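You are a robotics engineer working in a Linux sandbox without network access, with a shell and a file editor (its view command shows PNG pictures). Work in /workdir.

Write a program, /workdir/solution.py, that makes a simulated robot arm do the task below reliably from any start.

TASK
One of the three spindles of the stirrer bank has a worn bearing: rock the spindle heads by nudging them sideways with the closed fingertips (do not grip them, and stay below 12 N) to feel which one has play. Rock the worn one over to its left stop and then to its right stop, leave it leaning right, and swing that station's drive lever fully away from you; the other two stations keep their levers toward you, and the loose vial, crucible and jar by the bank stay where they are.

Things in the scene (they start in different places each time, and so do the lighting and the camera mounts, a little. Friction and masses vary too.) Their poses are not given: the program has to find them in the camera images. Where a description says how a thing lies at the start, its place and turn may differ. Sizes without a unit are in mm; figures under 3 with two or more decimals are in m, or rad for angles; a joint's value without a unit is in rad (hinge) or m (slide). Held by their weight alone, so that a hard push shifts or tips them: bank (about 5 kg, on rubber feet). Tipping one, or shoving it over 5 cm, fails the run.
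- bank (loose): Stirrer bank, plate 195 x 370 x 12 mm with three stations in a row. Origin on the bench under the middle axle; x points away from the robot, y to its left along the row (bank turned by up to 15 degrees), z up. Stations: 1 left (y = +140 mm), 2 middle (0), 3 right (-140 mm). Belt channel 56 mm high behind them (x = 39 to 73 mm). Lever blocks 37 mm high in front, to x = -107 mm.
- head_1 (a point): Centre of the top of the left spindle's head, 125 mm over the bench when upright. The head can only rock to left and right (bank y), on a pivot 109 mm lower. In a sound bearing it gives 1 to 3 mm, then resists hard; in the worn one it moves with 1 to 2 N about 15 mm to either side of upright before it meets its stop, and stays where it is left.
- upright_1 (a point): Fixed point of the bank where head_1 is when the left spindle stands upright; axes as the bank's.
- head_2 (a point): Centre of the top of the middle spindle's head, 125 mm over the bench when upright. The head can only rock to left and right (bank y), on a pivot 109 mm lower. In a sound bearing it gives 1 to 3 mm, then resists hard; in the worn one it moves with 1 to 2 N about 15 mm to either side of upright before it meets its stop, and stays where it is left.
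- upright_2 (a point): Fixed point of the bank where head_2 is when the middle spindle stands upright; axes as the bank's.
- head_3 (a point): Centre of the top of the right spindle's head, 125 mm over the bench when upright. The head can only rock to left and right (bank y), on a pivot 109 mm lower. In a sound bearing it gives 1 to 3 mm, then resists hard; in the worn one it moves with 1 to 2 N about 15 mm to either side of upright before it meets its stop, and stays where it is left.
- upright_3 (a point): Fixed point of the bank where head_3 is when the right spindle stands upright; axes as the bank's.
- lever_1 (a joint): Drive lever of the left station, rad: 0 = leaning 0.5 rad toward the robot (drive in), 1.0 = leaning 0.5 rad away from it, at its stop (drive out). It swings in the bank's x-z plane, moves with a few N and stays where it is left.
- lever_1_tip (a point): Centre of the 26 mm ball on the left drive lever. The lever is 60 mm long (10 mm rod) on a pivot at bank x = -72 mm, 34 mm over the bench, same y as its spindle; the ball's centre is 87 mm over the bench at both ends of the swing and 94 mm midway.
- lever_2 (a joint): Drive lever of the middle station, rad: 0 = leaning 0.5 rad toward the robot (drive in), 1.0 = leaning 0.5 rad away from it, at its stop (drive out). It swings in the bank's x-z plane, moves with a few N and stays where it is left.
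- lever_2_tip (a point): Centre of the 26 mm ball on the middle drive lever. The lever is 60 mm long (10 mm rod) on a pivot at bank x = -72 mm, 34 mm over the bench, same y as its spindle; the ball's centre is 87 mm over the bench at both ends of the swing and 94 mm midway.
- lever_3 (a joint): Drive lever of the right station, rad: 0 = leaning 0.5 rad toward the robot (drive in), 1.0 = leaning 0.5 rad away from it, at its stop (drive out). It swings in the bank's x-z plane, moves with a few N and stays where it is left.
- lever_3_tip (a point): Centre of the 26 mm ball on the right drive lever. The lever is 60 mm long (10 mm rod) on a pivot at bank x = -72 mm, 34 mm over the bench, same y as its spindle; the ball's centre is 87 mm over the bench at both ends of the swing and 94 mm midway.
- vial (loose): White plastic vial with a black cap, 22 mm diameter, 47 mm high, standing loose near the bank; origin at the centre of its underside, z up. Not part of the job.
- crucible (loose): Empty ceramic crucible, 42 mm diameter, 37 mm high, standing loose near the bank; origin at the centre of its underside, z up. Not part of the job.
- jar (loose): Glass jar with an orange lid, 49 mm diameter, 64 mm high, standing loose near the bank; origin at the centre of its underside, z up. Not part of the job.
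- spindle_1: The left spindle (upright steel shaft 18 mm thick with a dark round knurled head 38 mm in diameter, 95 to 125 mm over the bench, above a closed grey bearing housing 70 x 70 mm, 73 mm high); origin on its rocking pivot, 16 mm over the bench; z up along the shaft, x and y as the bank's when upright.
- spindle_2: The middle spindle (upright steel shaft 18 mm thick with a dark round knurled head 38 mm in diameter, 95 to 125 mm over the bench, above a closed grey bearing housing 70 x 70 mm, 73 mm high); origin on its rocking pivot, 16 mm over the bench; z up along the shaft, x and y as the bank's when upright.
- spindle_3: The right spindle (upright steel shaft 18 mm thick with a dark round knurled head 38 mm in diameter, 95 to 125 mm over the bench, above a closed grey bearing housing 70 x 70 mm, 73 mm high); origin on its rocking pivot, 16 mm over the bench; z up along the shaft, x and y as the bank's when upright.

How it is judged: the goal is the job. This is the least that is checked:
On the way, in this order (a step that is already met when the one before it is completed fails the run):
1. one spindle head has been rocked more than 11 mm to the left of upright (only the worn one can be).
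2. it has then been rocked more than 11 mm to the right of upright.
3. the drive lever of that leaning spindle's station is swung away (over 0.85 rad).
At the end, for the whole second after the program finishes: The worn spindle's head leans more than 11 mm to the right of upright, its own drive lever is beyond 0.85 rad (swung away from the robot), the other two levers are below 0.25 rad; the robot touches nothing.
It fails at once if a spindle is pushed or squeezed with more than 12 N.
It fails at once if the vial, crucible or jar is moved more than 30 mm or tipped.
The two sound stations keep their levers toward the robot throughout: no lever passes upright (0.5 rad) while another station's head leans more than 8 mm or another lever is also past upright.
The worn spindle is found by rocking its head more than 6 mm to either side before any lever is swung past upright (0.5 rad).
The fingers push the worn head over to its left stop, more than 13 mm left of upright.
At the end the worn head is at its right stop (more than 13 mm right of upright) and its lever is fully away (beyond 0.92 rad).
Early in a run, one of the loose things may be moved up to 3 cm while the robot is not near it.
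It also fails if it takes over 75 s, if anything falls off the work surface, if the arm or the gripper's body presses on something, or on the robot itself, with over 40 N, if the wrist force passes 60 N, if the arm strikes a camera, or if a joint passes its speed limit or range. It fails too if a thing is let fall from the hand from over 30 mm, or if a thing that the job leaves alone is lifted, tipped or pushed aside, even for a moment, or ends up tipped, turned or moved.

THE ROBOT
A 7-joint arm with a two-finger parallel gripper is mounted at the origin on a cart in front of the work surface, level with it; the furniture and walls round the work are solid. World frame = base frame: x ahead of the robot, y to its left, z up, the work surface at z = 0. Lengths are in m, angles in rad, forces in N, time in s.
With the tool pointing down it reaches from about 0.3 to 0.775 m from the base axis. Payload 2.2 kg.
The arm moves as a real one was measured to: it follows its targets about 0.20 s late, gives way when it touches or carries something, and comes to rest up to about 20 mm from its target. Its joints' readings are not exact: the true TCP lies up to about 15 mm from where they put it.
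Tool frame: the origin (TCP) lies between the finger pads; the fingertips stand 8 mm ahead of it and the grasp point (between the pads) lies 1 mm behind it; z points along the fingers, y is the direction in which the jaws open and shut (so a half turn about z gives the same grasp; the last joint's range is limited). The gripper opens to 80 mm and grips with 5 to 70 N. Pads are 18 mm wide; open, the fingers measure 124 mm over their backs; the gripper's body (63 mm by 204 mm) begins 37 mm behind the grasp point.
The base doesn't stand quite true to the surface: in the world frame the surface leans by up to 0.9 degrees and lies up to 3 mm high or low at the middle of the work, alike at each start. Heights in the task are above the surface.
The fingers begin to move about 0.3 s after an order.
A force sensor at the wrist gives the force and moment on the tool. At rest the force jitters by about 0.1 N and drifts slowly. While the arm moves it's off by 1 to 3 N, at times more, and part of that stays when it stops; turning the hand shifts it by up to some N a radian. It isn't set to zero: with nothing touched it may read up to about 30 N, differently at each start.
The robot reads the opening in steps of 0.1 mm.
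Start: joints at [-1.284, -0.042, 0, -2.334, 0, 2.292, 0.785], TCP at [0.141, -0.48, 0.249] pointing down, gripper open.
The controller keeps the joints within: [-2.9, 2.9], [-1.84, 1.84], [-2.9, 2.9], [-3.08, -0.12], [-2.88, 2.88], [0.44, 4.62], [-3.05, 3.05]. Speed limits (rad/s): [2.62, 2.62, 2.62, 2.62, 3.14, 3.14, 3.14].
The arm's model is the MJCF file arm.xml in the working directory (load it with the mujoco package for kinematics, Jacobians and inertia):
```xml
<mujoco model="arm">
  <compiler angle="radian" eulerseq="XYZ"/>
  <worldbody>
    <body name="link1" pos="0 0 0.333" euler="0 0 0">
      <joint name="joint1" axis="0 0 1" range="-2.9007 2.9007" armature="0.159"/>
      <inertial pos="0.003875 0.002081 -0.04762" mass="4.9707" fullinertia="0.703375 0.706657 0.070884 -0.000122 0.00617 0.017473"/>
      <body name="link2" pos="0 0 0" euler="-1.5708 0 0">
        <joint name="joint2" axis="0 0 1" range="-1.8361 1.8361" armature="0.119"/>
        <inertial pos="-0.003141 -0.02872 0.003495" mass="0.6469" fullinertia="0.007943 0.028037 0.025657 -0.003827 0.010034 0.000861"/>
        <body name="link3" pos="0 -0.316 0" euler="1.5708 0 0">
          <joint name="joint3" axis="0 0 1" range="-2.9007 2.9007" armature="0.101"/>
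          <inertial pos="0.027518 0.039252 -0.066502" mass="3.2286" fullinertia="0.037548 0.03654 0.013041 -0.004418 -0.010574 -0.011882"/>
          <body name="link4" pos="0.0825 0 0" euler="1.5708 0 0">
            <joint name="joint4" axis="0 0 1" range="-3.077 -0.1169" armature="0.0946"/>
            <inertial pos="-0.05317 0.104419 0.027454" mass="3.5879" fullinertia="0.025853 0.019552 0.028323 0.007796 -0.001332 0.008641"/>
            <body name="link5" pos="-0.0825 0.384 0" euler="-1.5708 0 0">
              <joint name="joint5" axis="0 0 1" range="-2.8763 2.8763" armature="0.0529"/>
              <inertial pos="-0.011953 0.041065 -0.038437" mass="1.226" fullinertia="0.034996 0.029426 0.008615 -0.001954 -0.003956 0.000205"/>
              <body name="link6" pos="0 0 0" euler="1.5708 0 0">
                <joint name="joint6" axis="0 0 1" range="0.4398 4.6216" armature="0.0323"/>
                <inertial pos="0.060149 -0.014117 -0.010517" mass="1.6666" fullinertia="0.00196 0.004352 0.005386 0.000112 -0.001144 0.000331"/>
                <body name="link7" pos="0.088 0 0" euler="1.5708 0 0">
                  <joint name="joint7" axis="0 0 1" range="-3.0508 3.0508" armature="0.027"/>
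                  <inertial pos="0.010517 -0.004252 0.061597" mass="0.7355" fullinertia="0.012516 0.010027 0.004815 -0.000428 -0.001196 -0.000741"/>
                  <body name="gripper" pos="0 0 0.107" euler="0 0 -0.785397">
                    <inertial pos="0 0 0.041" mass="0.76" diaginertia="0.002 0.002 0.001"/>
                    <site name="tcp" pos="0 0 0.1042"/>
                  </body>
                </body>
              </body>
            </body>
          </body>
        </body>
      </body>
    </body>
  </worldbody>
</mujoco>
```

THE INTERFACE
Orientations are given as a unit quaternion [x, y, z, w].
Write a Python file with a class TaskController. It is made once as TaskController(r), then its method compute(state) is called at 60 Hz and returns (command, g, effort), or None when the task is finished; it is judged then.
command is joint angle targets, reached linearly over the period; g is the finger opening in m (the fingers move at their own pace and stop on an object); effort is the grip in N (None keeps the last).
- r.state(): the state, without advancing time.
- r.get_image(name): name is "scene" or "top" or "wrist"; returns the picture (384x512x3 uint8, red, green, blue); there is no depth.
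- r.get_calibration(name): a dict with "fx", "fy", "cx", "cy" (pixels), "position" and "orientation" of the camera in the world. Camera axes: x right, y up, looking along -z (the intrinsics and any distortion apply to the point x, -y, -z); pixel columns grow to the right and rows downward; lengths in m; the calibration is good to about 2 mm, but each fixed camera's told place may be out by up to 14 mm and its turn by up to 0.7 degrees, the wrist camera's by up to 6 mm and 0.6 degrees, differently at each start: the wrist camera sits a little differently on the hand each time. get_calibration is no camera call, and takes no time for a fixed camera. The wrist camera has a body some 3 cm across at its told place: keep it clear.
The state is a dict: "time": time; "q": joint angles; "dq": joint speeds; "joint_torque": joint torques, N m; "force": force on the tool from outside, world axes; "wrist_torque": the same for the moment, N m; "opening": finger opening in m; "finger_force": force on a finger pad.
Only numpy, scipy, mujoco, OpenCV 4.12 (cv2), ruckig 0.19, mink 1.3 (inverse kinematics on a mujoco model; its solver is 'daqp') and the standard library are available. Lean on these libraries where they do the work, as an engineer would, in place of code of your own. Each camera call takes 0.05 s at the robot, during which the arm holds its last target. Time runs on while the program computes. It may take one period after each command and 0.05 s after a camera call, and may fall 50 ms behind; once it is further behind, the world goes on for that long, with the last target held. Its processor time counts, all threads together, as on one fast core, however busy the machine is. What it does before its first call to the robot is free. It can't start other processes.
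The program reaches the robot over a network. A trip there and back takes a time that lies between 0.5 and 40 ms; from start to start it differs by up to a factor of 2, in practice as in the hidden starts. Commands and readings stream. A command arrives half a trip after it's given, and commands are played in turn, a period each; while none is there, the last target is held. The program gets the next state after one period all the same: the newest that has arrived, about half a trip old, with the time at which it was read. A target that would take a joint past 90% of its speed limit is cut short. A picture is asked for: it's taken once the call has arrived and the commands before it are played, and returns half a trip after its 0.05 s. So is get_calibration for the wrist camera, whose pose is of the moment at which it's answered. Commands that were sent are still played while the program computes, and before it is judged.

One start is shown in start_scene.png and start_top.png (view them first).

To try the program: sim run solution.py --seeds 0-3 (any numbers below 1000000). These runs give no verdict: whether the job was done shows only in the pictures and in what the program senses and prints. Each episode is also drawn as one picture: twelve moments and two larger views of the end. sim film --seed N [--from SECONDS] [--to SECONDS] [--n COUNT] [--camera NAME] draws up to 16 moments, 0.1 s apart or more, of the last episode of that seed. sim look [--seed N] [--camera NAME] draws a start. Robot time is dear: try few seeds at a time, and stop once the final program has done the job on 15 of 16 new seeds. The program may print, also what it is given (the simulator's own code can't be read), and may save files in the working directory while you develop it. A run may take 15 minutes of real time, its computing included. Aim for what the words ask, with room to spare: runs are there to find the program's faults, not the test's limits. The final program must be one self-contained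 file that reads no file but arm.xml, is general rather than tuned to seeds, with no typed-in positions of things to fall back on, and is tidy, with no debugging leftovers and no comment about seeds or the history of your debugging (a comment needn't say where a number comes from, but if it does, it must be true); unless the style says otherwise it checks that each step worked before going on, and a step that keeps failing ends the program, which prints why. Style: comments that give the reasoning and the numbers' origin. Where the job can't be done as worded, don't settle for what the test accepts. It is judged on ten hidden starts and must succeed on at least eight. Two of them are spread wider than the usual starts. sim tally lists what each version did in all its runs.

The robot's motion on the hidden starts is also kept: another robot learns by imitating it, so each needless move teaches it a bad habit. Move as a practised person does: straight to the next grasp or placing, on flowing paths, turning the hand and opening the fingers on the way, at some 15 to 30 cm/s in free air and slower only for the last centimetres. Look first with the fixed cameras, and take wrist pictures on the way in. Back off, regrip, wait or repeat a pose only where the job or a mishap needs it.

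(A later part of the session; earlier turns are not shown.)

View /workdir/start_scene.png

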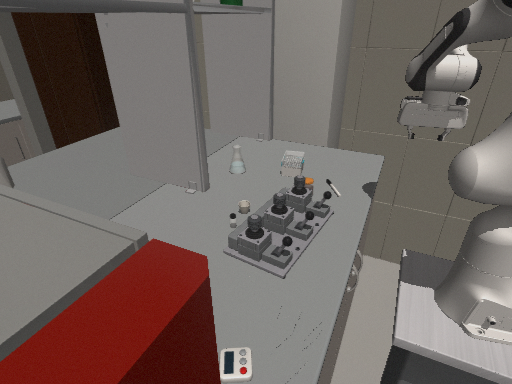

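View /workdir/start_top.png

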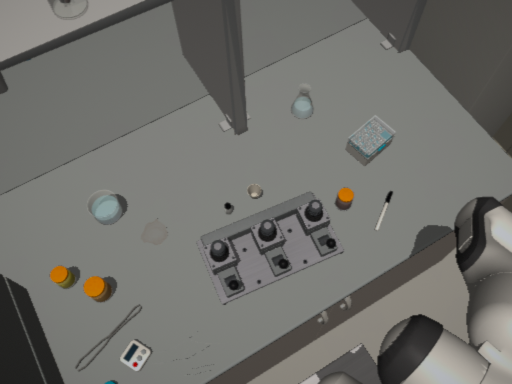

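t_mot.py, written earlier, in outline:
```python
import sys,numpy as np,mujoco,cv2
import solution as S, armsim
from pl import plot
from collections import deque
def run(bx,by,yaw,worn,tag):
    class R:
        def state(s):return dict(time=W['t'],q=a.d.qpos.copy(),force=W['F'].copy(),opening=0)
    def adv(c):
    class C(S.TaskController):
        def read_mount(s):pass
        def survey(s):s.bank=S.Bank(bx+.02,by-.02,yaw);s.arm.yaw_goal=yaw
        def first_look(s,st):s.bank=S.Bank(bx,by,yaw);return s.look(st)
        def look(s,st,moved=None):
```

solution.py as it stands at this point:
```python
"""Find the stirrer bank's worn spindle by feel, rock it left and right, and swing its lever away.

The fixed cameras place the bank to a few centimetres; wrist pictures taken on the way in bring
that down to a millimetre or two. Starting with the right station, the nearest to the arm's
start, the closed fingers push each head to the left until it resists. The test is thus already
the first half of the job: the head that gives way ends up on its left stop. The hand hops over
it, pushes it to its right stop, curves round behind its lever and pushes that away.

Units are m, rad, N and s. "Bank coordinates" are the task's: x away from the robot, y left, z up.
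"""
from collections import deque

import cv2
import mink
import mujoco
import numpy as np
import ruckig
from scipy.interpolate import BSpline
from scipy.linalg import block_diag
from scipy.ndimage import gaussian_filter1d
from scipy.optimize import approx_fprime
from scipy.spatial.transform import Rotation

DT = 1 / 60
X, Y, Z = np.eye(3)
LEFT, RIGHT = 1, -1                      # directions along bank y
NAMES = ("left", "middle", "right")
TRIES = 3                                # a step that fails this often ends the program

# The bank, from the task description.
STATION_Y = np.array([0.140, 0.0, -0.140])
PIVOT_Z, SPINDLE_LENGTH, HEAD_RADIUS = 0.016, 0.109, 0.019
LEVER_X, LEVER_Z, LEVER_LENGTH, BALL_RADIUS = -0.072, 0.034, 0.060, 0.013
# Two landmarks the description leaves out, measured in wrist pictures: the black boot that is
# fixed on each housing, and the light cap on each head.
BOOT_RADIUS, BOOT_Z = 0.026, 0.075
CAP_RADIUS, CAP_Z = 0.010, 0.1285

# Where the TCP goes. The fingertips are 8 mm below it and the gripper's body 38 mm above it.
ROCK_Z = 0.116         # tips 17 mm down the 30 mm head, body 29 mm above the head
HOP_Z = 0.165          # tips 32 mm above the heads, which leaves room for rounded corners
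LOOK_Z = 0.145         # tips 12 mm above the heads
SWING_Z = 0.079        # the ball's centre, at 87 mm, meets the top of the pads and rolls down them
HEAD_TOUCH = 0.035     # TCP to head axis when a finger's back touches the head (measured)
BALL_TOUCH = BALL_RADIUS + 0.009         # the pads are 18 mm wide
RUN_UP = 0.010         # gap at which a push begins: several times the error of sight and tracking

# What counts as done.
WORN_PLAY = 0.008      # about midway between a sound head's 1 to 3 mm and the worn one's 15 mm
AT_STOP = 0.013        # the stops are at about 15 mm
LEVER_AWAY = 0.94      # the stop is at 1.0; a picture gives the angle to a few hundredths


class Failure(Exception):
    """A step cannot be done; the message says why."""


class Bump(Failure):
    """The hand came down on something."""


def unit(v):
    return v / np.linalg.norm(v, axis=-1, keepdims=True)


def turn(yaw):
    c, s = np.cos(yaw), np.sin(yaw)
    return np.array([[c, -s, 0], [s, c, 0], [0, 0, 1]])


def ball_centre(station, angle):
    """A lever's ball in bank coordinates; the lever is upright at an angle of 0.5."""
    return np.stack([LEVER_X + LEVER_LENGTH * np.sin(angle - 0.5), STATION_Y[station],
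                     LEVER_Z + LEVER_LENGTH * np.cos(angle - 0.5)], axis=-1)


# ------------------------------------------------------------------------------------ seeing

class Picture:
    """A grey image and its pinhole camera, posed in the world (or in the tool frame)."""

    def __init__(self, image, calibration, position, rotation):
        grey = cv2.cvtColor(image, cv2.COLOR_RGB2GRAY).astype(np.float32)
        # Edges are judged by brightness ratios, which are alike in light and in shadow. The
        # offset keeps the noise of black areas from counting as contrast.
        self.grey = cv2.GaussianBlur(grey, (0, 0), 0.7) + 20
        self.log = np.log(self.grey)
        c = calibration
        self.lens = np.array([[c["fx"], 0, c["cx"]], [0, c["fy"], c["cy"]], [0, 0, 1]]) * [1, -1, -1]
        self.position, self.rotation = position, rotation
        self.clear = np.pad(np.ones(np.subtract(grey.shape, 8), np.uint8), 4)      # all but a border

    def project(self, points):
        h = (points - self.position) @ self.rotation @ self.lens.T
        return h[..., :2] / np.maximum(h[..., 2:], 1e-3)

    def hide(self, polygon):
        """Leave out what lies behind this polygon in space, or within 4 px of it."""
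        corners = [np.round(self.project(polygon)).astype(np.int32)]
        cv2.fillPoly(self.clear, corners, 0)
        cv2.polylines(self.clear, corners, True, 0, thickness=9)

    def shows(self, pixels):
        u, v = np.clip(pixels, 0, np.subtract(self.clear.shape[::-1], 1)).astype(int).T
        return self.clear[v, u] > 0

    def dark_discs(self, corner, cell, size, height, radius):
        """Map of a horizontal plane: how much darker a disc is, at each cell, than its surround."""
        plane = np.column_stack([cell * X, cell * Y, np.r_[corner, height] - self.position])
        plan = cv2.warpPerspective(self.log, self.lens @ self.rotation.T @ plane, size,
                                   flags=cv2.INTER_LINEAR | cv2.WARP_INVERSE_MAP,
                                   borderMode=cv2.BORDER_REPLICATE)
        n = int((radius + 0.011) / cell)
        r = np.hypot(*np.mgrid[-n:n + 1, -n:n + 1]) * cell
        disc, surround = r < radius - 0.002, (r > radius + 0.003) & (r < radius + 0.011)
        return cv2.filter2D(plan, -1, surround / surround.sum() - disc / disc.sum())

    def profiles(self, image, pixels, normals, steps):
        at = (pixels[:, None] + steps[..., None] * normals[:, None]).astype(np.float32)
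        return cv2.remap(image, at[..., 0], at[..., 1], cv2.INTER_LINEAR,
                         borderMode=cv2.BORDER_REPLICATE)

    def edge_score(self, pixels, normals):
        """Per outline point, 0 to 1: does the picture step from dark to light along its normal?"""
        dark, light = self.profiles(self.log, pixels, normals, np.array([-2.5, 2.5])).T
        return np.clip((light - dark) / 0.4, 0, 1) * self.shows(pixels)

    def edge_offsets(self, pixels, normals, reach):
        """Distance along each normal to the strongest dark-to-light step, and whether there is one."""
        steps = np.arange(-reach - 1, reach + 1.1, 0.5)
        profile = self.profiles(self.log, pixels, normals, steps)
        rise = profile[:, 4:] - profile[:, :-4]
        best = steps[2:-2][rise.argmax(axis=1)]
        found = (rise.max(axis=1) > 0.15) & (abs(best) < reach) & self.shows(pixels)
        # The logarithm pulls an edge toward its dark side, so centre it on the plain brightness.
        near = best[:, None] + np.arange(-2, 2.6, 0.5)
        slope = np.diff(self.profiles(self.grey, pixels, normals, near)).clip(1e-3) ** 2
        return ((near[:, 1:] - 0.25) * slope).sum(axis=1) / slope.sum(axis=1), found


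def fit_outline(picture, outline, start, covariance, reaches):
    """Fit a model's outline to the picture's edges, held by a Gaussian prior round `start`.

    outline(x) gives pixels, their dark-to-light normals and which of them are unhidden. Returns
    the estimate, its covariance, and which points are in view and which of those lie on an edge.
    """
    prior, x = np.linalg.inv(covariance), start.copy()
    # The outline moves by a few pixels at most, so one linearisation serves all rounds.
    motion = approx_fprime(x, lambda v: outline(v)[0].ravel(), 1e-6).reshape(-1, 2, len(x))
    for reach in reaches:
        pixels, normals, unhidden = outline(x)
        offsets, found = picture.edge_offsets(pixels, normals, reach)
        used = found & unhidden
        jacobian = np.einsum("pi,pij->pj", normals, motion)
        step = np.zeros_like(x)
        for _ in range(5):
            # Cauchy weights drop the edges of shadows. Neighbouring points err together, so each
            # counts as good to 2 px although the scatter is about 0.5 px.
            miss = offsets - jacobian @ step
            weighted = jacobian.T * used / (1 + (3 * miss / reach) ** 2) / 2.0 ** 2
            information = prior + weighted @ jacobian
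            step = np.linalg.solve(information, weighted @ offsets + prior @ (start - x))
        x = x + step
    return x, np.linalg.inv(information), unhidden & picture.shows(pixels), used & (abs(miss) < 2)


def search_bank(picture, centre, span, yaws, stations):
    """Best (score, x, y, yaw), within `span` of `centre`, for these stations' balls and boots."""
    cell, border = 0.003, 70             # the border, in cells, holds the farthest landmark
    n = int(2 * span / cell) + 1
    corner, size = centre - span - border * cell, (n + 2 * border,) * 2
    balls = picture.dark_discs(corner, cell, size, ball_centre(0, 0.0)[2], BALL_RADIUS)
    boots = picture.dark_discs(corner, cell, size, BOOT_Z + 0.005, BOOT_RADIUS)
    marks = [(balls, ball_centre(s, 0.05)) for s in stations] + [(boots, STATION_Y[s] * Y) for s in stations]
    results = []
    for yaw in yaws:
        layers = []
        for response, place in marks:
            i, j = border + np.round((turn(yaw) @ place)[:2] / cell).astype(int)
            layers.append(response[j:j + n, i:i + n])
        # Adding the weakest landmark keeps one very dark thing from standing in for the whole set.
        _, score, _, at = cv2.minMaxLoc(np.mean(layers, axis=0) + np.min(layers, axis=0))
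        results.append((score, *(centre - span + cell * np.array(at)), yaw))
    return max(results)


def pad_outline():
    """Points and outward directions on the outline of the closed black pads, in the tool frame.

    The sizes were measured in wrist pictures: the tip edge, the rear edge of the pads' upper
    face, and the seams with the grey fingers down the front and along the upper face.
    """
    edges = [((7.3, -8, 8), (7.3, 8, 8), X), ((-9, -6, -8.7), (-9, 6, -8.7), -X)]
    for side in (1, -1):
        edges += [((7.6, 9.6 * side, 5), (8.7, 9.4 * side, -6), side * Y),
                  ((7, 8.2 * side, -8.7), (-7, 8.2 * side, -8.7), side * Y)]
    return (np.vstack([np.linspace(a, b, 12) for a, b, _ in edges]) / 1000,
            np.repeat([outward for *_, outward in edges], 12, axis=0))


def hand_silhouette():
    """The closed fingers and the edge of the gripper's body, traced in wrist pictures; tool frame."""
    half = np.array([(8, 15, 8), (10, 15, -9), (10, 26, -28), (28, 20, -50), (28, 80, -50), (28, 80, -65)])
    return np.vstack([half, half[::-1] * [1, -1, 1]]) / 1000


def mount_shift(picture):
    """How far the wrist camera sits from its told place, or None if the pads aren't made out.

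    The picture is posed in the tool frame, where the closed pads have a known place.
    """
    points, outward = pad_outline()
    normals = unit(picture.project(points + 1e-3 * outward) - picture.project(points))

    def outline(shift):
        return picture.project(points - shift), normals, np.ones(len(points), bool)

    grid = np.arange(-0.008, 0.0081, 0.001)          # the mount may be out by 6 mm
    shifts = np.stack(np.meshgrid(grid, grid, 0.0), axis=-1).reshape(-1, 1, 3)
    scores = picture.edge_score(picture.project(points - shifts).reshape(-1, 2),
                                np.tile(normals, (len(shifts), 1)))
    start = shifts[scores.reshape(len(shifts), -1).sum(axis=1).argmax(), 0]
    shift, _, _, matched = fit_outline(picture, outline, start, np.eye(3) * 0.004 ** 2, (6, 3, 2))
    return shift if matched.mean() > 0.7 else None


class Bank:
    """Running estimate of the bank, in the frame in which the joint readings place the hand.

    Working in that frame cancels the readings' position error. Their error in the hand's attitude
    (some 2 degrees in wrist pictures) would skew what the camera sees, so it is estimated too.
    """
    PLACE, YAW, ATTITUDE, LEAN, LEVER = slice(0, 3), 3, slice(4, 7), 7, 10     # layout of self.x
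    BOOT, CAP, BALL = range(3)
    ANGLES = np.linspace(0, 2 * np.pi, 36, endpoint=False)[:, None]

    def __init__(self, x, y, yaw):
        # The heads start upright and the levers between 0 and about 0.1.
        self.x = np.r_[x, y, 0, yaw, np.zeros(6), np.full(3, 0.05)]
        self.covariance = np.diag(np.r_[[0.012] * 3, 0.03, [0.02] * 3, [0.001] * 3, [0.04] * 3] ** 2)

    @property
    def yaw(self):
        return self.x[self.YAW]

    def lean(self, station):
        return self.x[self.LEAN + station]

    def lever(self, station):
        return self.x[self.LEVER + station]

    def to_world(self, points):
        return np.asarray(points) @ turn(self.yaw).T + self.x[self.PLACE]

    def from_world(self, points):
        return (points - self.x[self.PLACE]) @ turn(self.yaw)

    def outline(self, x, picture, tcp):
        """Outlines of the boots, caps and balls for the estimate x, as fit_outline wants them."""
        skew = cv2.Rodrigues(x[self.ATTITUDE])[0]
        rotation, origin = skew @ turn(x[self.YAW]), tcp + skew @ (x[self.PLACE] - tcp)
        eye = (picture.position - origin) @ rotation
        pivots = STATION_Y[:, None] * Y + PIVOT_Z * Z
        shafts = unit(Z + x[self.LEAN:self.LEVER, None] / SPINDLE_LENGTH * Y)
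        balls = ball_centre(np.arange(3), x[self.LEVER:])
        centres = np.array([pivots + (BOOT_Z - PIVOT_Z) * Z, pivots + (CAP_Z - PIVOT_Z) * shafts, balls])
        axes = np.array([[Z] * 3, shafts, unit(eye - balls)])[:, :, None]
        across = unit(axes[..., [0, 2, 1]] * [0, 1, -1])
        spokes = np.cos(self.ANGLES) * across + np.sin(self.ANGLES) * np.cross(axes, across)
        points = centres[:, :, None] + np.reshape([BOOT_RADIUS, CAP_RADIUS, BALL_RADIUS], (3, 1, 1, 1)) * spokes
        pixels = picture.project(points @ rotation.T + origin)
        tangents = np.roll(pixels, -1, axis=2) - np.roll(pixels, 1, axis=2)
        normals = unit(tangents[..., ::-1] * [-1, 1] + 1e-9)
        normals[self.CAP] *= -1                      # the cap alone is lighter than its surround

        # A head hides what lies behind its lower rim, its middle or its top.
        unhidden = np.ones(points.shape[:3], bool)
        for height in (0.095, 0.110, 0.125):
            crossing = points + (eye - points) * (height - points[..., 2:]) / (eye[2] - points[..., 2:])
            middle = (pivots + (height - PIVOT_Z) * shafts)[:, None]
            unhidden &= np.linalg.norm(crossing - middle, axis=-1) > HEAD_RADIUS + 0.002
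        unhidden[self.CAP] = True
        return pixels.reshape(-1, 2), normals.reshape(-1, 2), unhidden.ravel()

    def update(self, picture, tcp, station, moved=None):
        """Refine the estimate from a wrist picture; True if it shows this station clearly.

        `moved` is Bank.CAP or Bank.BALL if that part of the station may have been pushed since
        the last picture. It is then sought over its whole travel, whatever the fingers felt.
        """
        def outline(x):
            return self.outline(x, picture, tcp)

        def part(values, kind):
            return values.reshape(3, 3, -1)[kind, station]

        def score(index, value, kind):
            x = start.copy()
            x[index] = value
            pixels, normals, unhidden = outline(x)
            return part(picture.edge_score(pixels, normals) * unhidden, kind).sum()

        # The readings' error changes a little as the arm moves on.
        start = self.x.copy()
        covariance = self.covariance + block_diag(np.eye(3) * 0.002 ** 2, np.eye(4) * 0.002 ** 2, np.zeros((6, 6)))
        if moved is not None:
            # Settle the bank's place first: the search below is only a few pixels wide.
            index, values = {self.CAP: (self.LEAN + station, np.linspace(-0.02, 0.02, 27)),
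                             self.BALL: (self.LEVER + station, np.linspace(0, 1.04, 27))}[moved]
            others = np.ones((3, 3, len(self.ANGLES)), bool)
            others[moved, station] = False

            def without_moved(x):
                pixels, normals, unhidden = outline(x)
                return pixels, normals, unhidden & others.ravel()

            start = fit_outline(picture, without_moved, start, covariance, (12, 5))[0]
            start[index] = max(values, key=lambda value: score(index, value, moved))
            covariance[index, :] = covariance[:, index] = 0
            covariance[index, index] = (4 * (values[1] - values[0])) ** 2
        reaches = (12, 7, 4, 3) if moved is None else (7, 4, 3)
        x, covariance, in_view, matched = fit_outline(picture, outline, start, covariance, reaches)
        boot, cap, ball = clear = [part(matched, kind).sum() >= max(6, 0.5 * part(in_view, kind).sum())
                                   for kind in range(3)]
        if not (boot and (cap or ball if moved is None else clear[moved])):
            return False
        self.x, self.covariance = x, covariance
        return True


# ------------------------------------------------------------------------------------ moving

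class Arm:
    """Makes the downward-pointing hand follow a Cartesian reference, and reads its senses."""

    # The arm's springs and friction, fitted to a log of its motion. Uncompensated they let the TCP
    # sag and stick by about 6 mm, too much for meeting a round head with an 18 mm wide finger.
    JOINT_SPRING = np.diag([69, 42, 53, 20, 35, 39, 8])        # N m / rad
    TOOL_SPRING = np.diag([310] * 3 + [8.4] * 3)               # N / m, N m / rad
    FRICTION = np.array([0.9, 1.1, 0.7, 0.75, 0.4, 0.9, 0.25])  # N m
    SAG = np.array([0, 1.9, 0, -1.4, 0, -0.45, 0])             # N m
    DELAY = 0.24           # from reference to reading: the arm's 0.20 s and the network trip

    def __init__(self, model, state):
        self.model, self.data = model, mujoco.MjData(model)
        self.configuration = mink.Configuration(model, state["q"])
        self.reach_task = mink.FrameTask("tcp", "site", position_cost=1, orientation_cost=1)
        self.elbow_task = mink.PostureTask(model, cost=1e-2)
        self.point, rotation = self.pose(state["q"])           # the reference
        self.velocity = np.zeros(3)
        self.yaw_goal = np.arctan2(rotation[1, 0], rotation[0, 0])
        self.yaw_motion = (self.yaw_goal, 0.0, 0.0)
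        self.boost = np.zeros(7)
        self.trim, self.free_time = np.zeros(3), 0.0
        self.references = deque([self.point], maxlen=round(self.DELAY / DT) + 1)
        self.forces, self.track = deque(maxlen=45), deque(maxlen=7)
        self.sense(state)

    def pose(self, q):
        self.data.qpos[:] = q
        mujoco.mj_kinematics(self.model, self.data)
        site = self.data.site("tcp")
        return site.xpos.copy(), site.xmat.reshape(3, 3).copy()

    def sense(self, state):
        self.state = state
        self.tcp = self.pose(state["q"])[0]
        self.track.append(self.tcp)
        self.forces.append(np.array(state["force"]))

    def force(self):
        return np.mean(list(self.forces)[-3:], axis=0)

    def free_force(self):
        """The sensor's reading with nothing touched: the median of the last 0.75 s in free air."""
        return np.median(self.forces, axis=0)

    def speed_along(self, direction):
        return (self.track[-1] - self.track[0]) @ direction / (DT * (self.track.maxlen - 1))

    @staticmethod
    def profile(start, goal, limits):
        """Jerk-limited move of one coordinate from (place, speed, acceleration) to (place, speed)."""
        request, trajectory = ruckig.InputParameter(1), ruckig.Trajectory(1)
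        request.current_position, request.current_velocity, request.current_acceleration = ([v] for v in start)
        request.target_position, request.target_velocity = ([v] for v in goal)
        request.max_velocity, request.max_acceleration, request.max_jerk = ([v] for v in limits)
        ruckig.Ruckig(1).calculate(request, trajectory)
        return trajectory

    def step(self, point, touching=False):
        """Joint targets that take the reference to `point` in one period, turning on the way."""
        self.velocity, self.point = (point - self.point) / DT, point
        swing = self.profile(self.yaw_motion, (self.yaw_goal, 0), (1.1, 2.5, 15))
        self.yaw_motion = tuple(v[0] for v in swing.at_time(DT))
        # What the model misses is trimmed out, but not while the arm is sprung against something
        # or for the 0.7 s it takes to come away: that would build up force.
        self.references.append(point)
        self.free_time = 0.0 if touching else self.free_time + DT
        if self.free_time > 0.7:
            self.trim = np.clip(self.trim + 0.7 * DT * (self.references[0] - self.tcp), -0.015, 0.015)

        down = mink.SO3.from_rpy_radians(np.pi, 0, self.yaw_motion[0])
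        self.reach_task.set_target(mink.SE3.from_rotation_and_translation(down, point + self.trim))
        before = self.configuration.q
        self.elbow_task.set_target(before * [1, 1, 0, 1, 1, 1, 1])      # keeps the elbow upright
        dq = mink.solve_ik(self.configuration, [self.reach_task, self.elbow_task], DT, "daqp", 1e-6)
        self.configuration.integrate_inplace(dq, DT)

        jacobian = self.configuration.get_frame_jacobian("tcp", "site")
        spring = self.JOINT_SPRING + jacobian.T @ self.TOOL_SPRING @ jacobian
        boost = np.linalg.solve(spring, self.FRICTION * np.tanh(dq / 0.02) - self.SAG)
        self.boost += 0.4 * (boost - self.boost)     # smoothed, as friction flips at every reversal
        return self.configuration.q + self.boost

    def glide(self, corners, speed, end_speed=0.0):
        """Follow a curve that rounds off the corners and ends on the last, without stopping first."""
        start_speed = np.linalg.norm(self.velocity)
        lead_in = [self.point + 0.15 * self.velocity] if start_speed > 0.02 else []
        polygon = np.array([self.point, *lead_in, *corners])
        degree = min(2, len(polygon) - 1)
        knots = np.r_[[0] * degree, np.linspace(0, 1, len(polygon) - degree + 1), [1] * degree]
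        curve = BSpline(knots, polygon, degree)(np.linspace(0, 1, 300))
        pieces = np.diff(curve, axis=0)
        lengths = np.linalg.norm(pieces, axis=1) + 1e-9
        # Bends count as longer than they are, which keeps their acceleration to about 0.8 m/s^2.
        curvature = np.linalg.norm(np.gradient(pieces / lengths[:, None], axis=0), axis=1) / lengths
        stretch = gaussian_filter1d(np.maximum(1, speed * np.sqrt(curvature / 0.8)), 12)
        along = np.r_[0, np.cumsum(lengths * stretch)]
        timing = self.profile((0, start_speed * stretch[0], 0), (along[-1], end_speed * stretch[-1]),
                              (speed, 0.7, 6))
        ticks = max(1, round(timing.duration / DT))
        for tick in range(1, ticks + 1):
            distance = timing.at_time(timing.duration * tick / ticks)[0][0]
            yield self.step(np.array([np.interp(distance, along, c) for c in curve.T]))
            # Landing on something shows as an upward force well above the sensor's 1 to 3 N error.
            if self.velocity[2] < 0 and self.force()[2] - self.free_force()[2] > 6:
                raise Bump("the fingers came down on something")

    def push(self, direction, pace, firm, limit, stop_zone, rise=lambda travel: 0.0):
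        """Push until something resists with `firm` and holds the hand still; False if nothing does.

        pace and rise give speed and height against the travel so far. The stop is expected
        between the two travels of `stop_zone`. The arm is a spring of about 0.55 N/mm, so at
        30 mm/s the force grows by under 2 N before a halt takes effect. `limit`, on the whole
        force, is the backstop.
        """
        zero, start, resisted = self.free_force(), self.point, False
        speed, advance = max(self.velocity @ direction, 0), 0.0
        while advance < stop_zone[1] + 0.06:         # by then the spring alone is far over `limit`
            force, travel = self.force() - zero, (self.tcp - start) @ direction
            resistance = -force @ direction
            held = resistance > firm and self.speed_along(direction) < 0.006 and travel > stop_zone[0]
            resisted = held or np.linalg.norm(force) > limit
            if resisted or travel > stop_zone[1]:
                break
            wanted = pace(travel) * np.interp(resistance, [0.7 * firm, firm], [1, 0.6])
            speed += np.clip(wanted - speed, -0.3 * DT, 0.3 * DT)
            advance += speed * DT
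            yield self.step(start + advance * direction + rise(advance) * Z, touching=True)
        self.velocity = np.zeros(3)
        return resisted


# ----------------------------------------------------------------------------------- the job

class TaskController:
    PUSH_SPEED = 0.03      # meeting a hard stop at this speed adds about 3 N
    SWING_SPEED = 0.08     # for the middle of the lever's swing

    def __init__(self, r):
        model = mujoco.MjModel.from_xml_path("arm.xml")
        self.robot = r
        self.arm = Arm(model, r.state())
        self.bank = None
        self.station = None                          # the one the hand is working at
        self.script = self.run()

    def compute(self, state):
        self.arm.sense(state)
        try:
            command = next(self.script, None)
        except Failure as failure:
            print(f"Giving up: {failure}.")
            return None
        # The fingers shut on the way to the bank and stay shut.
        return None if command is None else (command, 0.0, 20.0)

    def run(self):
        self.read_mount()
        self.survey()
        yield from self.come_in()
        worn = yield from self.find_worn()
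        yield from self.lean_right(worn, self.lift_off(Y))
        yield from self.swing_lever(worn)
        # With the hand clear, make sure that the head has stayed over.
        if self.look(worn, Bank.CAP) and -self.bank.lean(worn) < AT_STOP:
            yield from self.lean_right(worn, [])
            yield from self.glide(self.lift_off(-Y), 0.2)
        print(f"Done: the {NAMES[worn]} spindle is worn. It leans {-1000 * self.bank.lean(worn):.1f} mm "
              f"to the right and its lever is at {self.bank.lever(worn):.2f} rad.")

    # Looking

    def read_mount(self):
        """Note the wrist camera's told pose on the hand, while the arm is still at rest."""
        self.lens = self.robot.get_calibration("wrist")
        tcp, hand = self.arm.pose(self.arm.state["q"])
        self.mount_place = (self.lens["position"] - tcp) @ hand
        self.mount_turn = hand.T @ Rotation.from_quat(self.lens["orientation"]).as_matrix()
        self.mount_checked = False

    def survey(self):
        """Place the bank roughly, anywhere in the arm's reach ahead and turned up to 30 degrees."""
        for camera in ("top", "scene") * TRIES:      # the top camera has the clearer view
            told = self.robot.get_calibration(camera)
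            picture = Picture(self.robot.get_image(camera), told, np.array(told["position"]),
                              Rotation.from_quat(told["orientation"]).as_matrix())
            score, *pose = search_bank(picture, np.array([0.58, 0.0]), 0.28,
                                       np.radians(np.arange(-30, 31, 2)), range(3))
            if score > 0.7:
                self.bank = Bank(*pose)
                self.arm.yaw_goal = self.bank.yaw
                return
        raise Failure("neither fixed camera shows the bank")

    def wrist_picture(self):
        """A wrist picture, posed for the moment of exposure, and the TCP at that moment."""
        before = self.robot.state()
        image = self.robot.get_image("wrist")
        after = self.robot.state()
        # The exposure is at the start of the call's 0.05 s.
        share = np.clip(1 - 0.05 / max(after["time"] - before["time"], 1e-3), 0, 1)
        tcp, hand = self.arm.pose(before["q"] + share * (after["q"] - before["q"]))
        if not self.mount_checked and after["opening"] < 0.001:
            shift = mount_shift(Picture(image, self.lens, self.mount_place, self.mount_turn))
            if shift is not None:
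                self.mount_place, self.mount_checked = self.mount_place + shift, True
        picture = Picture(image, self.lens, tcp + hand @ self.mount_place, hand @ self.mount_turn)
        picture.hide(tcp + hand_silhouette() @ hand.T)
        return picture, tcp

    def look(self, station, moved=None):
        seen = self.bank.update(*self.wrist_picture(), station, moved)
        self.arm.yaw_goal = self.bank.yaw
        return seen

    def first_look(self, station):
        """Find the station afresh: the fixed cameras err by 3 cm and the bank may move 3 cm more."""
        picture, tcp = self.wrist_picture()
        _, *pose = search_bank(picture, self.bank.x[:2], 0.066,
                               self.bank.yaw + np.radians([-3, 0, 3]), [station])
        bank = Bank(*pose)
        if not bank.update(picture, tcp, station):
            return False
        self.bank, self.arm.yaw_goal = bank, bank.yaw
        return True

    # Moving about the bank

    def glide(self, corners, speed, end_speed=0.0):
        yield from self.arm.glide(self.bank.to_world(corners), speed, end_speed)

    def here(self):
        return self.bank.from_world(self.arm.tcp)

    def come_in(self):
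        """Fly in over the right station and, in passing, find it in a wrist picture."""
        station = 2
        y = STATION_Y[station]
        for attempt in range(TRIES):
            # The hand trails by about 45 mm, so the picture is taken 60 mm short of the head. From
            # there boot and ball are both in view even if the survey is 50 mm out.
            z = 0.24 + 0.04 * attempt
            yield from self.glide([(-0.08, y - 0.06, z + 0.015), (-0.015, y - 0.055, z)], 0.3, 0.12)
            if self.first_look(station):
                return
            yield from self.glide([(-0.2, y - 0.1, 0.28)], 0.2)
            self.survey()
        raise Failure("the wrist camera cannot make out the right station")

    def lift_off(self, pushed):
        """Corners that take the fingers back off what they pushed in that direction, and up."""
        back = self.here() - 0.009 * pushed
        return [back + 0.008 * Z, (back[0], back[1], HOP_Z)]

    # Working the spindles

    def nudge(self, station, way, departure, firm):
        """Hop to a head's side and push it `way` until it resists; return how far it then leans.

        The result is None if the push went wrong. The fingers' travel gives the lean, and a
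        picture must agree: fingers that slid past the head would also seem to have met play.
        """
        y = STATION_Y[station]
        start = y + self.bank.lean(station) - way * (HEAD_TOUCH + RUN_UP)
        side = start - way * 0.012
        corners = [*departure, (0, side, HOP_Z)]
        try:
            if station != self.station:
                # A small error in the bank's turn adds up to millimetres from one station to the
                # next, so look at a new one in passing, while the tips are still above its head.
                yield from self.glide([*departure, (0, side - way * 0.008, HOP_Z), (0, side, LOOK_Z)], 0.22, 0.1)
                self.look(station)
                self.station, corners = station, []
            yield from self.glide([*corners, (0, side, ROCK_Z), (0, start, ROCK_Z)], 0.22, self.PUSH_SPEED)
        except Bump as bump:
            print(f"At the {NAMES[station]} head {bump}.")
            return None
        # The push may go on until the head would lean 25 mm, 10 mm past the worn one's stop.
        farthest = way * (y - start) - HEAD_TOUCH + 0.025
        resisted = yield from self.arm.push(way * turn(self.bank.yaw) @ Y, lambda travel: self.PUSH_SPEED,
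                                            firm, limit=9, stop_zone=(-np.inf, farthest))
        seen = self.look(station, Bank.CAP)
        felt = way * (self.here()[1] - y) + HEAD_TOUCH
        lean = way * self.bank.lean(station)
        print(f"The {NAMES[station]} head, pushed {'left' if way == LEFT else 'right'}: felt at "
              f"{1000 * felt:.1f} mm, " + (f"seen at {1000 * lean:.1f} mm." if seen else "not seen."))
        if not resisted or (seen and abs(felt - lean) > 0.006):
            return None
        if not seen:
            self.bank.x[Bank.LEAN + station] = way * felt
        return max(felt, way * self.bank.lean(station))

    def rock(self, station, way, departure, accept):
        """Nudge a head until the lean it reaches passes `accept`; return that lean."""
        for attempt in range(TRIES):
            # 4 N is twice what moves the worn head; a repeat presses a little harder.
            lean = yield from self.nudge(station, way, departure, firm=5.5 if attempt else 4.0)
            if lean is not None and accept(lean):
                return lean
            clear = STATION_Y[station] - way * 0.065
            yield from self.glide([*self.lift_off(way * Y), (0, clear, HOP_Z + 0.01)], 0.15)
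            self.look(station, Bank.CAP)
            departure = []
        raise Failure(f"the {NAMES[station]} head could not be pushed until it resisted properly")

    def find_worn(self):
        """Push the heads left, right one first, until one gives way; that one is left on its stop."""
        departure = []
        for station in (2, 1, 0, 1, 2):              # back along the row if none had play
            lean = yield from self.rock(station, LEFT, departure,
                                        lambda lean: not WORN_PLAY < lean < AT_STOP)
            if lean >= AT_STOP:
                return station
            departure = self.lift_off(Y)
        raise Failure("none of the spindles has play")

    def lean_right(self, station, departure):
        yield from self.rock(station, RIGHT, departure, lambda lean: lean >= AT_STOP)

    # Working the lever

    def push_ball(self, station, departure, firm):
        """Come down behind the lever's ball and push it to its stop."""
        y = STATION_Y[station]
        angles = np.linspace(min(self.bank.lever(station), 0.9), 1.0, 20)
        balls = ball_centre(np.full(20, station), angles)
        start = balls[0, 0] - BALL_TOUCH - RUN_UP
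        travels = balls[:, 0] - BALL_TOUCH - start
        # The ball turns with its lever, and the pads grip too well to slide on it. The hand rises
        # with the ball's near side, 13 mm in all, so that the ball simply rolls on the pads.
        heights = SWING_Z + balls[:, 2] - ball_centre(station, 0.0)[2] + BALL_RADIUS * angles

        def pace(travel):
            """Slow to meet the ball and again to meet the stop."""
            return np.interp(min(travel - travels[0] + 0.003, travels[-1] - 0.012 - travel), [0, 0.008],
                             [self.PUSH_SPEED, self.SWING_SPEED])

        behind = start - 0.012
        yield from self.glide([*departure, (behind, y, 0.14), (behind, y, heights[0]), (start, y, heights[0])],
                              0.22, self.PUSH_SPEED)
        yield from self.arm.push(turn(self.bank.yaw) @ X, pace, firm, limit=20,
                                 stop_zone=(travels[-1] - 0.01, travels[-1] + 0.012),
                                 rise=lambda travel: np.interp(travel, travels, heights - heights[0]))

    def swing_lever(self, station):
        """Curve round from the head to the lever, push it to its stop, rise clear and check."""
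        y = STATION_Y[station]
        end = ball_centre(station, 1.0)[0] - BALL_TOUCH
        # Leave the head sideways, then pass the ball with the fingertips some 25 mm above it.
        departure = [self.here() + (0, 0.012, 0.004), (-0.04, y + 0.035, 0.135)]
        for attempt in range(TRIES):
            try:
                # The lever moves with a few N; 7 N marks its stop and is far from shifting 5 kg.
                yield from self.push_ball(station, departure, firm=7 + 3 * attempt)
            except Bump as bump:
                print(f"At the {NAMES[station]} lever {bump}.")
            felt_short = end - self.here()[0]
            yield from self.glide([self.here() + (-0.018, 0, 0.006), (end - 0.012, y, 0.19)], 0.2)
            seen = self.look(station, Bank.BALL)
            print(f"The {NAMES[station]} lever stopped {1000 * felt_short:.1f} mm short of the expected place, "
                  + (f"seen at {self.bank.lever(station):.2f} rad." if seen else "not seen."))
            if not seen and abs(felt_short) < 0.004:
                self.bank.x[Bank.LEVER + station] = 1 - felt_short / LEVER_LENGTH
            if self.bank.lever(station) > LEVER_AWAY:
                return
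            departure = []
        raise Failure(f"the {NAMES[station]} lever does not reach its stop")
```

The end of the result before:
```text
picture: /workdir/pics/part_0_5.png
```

```bash
cd /workdir; python - <<'E'
s=open('solution.py').read()
def rep(a,b):
    global s
    assert s.count(a)==1,a
    s=s.replace(a,b)
def between(a,b,new):
    global s
    i=s.index(a);j=s.index(b,i);s=s[:i]+new+s[j:]
rep("SWING_Z = 0.079 ","SWING_Z = 0.076 ")
rep('''            """Slow to meet the ball and again to meet the stop."""
            return np.interp(min(travel - travels[0] + 0.003, travels[-1] - 0.012 - travel), [0, 0.008],''','''            """Slow to meet the ball and again for the stop, early by the 19 mm that the hand trails."""
            return np.interp(min(travel - travels[0] + 0.006, travels[-1] - 0.024 - travel), [0, 0.008],''')
rep('''        self.reach_task = mink.FrameTask("tcp", "site", position_cost=1, orientation_cost=1)
''','''        # Place matters far more than attitude: at the edge of reach the hand tilts a little, and
        # the elbow eases off short of -0.47 rad, where it is straight and its speed would soar.
        self.reach_task = mink.FrameTask("tcp", "site", position_cost=30, orientation_cost=1)
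        model.joint("joint4").range[1] = -0.7
        self.limits = [mink.ConfigurationLimit(model, gain=0.06)]
''')
rep('''DT, "daqp", 1e-6)''','''DT, "daqp",
                           damping=1e-6, limits=self.limits)''')
rep('''                raise Bump("the fingers came down on something")''','''                self.point, self.velocity = self.tcp, np.zeros(3)
                raise Mishap("the fingers came down on something")''')
rep('''class Bump(Failure):
    """The hand came down on something."""''','''class Mishap(Failure):
    """One try at a step went wrong; the step may be tried again."""''')
rep("yield from self.come_in()","yield from self.come_in(2)")
rep('''    def come_in(self):
        """Fly in over the right station and, in passing, find it in a wrist picture."""
        station = 2
''','''    def come_in(self, station):
        """Fly in over a station and, in passing, find it in a wrist picture."""
''')
rep('raise Failure("the wrist camera cannot make out the right station")','raise Failure(f"the wrist camera cannot make out the {NAMES[station]} station")')
between("    def nudge(","    def find_worn",'''    def nudge(self, station, way, departure, firm):
        """Hop to a head's side and push it `way` until it resists; return how far it then leans."""
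        y = STATION_Y[station]
        start = y + self.bank.lean(station) - way * (HEAD_TOUCH + RUN_UP)
        side = start - way * 0.012
        corners = [*departure, (0, side, HOP_Z)]
        if station != self.station:
            # A small error in the bank's turn adds up to millimetres from one station to the
            # next, so look at a new one in passing, while the tips are still above its head.
            yield from self.glide([*departure, (0, side - way * 0.008, HOP_Z), (0, side, LOOK_Z)], 0.22, 0.1)
            if not self.look(station):
                self.arm.velocity = np.zeros(3)
                raise Mishap("it is not where it was expected")
            self.station, corners = station, []
        yield from self.glide([*corners, (0, side, ROCK_Z), (0, start, ROCK_Z)], 0.22, self.PUSH_SPEED)

        # The push may go on until the head would lean 25 mm, 10 mm past the worn one's stop.
        # The 9 N backstop leaves room for the force to grow, while halting, to less than 12 N.
        farthest = way * (y - start) - HEAD_TOUCH + 0.025
        resisted = yield from self.arm.push(way * turn(self.bank.yaw) @ Y, lambda travel: self.PUSH_SPEED,
                                            firm, limit=9, stop_zone=(-np.inf, farthest))
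        if not resisted:
            raise Mishap("the fingers met no resistance")

        # The fingers' travel gives the lean. A picture checks it where it can, since fingers that
        # slid round the head would also seem to have met play.
        seen = self.look(station, Bank.CAP)
        felt = way * (self.here()[1] - y) + HEAD_TOUCH
        if not seen:
            self.bank.x[Bank.LEAN + station] = way * felt
        lean = way * self.bank.lean(station)
        print(f"The {NAMES[station]} head, pushed {'left' if way == LEFT else 'right'}: felt at "
              f"{1000 * felt:.1f} mm, " + (f"seen at {1000 * lean:.1f} mm." if seen else "not seen."))
        if abs(felt - lean) > 0.006:
            raise Mishap("feel and sight disagree")
        return max(felt, lean)

    def rock(self, station, way, departure, accept):
        """Nudge a head until the lean it reaches passes `accept`; return that lean."""
        for attempt in range(TRIES):
            try:
                # 4 N is twice what moves the worn head; a repeat presses a little harder.
                lean = yield from self.nudge(station, way, departure, firm=5.5 if attempt else 4.0)
                if accept(lean):
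                    return lean
                raise Mishap("it stuck short of its stop")
            except Mishap as mishap:
                print(f"At the {NAMES[station]} head: {mishap}.")
            # Rise clear and take stock; if the station has shifted, find it afresh.
            yield from self.glide([*self.lift_off(way * Y), (0, STATION_Y[station] - way * 0.065, 0.185)], 0.15)
            if not self.look(station, Bank.CAP):
                yield from self.come_in(station)
                self.look(station, Bank.CAP)
            departure = []
        raise Failure(f"{TRIES} tries at rocking the {NAMES[station]} head went wrong")

''')
rep('''        """Come down behind the lever's ball and push it to its stop."""''','''        """Come down behind the lever's ball and push it to its stop; return the angle felt there."""''')
between("        yield from self.arm.push(turn(self.bank.yaw) @ X","    def swing_lever",'''        resisted = yield from self.arm.push(turn(self.bank.yaw) @ X, pace, firm, limit=20,
                                            stop_zone=(travels[-1] - 0.01, travels[-1] + 0.012),
                                            rise=lambda travel: np.interp(travel, travels, heights - heights[0]))
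        if not resisted:
            raise Mishap("the fingers met no stop")
        return np.interp(self.here()[0] - start, travels, angles)

''')
between("            try:\n                # The lever moves","            if self.bank.lever(station) > LEVER_AWAY",'''            try:
                # The lever moves with a few N; 7 N marks its stop and is far from shifting 5 kg.
                felt = yield from self.push_ball(station, departure, firm=7 + 3 * attempt)
            except Mishap as mishap:
                print(f"At the {NAMES[station]} lever: {mishap}.")
                felt = self.bank.lever(station)
            # From 0.19 m up the wrist camera sees the ball clear of both fingers and head.
            back = self.here() + (-0.018, 0, 0.006)
            yield from self.glide([back, (back[0], y, 0.13), (end - 0.012, y, 0.19)], 0.2)
            seen = self.look(station, Bank.BALL)
            if not seen:
                self.bank.x[Bank.LEVER + station] = felt
            print(f"The {NAMES[station]} lever: felt at {felt:.2f} rad, "
                  + (f"seen at {self.bank.lever(station):.2f} rad." if seen else "not seen."))
''')
open('solution.py','w').write(s)
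E
sed -i 's/pen=.034+/pen=.031+/' t_mot.py
cat > t2.py <<'E'
from t_mot import *
for k,a in enumerate([(.73,-.14,.33,2),(.72,.12,-.33,0),(.46,0,.3,1),(.6,0,0,-1)]):print(a);run(*a,k)
E
python t2.py
```

View /workdir/pl0.png

```text
(0.73, -0.14, 0.33, 2)
The right head, pushed left: felt at 16.1 mm, seen at 15.0 mm.
The right head, pushed right: felt at 15.9 mm, seen at 15.0 mm.
The right lever: felt at 1.00 rad, seen at 1.00 rad.
Done: the right spindle is worn. It leans 15.0 mm to the right and its lever is at 1.00 rad.
(0.72, 0.12, -0.33, 0)
The right head, pushed left: felt at 2.6 mm, seen at 2.0 mm.
The middle head, pushed left: felt at 2.3 mm, seen at 2.0 mm.
The left head, pushed left: felt at 15.6 mm, seen at 15.0 mm.
The left head, pushed right: felt at 15.6 mm, seen at 15.0 mm.
The left lever: felt at 1.00 rad, seen at 1.00 rad.
Done: the left spindle is worn. It leans 15.0 mm to the right and its lever is at 1.00 rad.
(0.46, 0, 0.3, 1)
The right head, pushed left: felt at 3.0 mm, seen at 2.0 mm.
The middle head, pushed left: felt at 15.4 mm, seen at 15.0 mm.
The middle head, pushed right: felt at 16.0 mm, seen at 15.0 mm.
The middle lever: felt at 1.00 rad, seen at 1.00 rad.
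Done: the middle spindle is worn. It leans 15.0 mm to the right and its lever is at 1.00 rad.
(0.6, 0, 0, -1)
The right head, pushed left: felt at 2.5 mm, seen at 2.0 mm.
The middle head, pushed left: felt at 2.1 mm, seen at 2.0 mm.
The left head, pushed left: felt at 2.6 mm, seen at 2.0 mm.
Traceback (most recent call last):
  File "/workdir/t2.py", line 2, in <module>
    for k,a in enumerate([(.73,-.14,.33,2),(.72,.12,-.33,0),(.46,0,.3,1),(.6,0,0,-1)]):print(a);run(*a,k)
                                                                                                ~~~^^^^^^
  File "/workdir/t_mot.py", line 33, in run
    while (c:=T.compute(r.state())) is not None:adv(c[0])
              ~~~~~~~~~^^^^^^^^^^^
  File "/workdir/solution.py", line 488, in compute
    command = next(self.script, None)
  File "/workdir/solution.py", line 499, in run
    worn = yield from self.find_worn()
           ^^^^^^^^^^^^^^^^^^^^^^^^^^^
  File "/workdir/solution.py", line 654, in find_worn
    lean = yield from self.rock(station, LEFT, departure,
           ^^^^^^^^^^^^^^^^^^^^^^^^^^^^^^^^^^^^^^^^^^^^^^
  File "/workdir/solution.py", line 636, in rock
    lean = yield from self.nudge(station, way, departure, firm=5.5 if attempt else 4.0)
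           ^^^^^^^^^^^^^^^^^^^^^^^^^^^^^^^^^^^^^^^^^^^^^^^^^^^^^^^^^^^^^^^^^^^^^^^^^^^^
  File "/workdir/solution.py", line 603, in nudge
    yield from self.glide([*departure, (0, side - way * 0.008, HOP_Z), (0, side, LOOK_Z)], 0.22, 0.1)
  File "/workdir/solution.py", line 568, in glide
    yield from self.arm.glide(self.bank.to_world(corners), speed, end_speed)
  File "/workdir/solution.py", line 435, in glide
    timing = self.profile((0, start_speed * stretch[0], 0), (along[-1], end_speed * stretch[-1]),
  File "/workdir/solution.py", line 392, in profile
    ruckig.Ruckig(1).calculate(request, trajectory)
    ~~~~~~~~~~~~~~~~~~~~~~~~~~^^^^^^^^^^^^^^^^^^^^^
ruckig.RuckigError: 
[ruckig] target velocity 0.265292 of DoF 0 exceeds its maximum velocity limit 0.220000.
```

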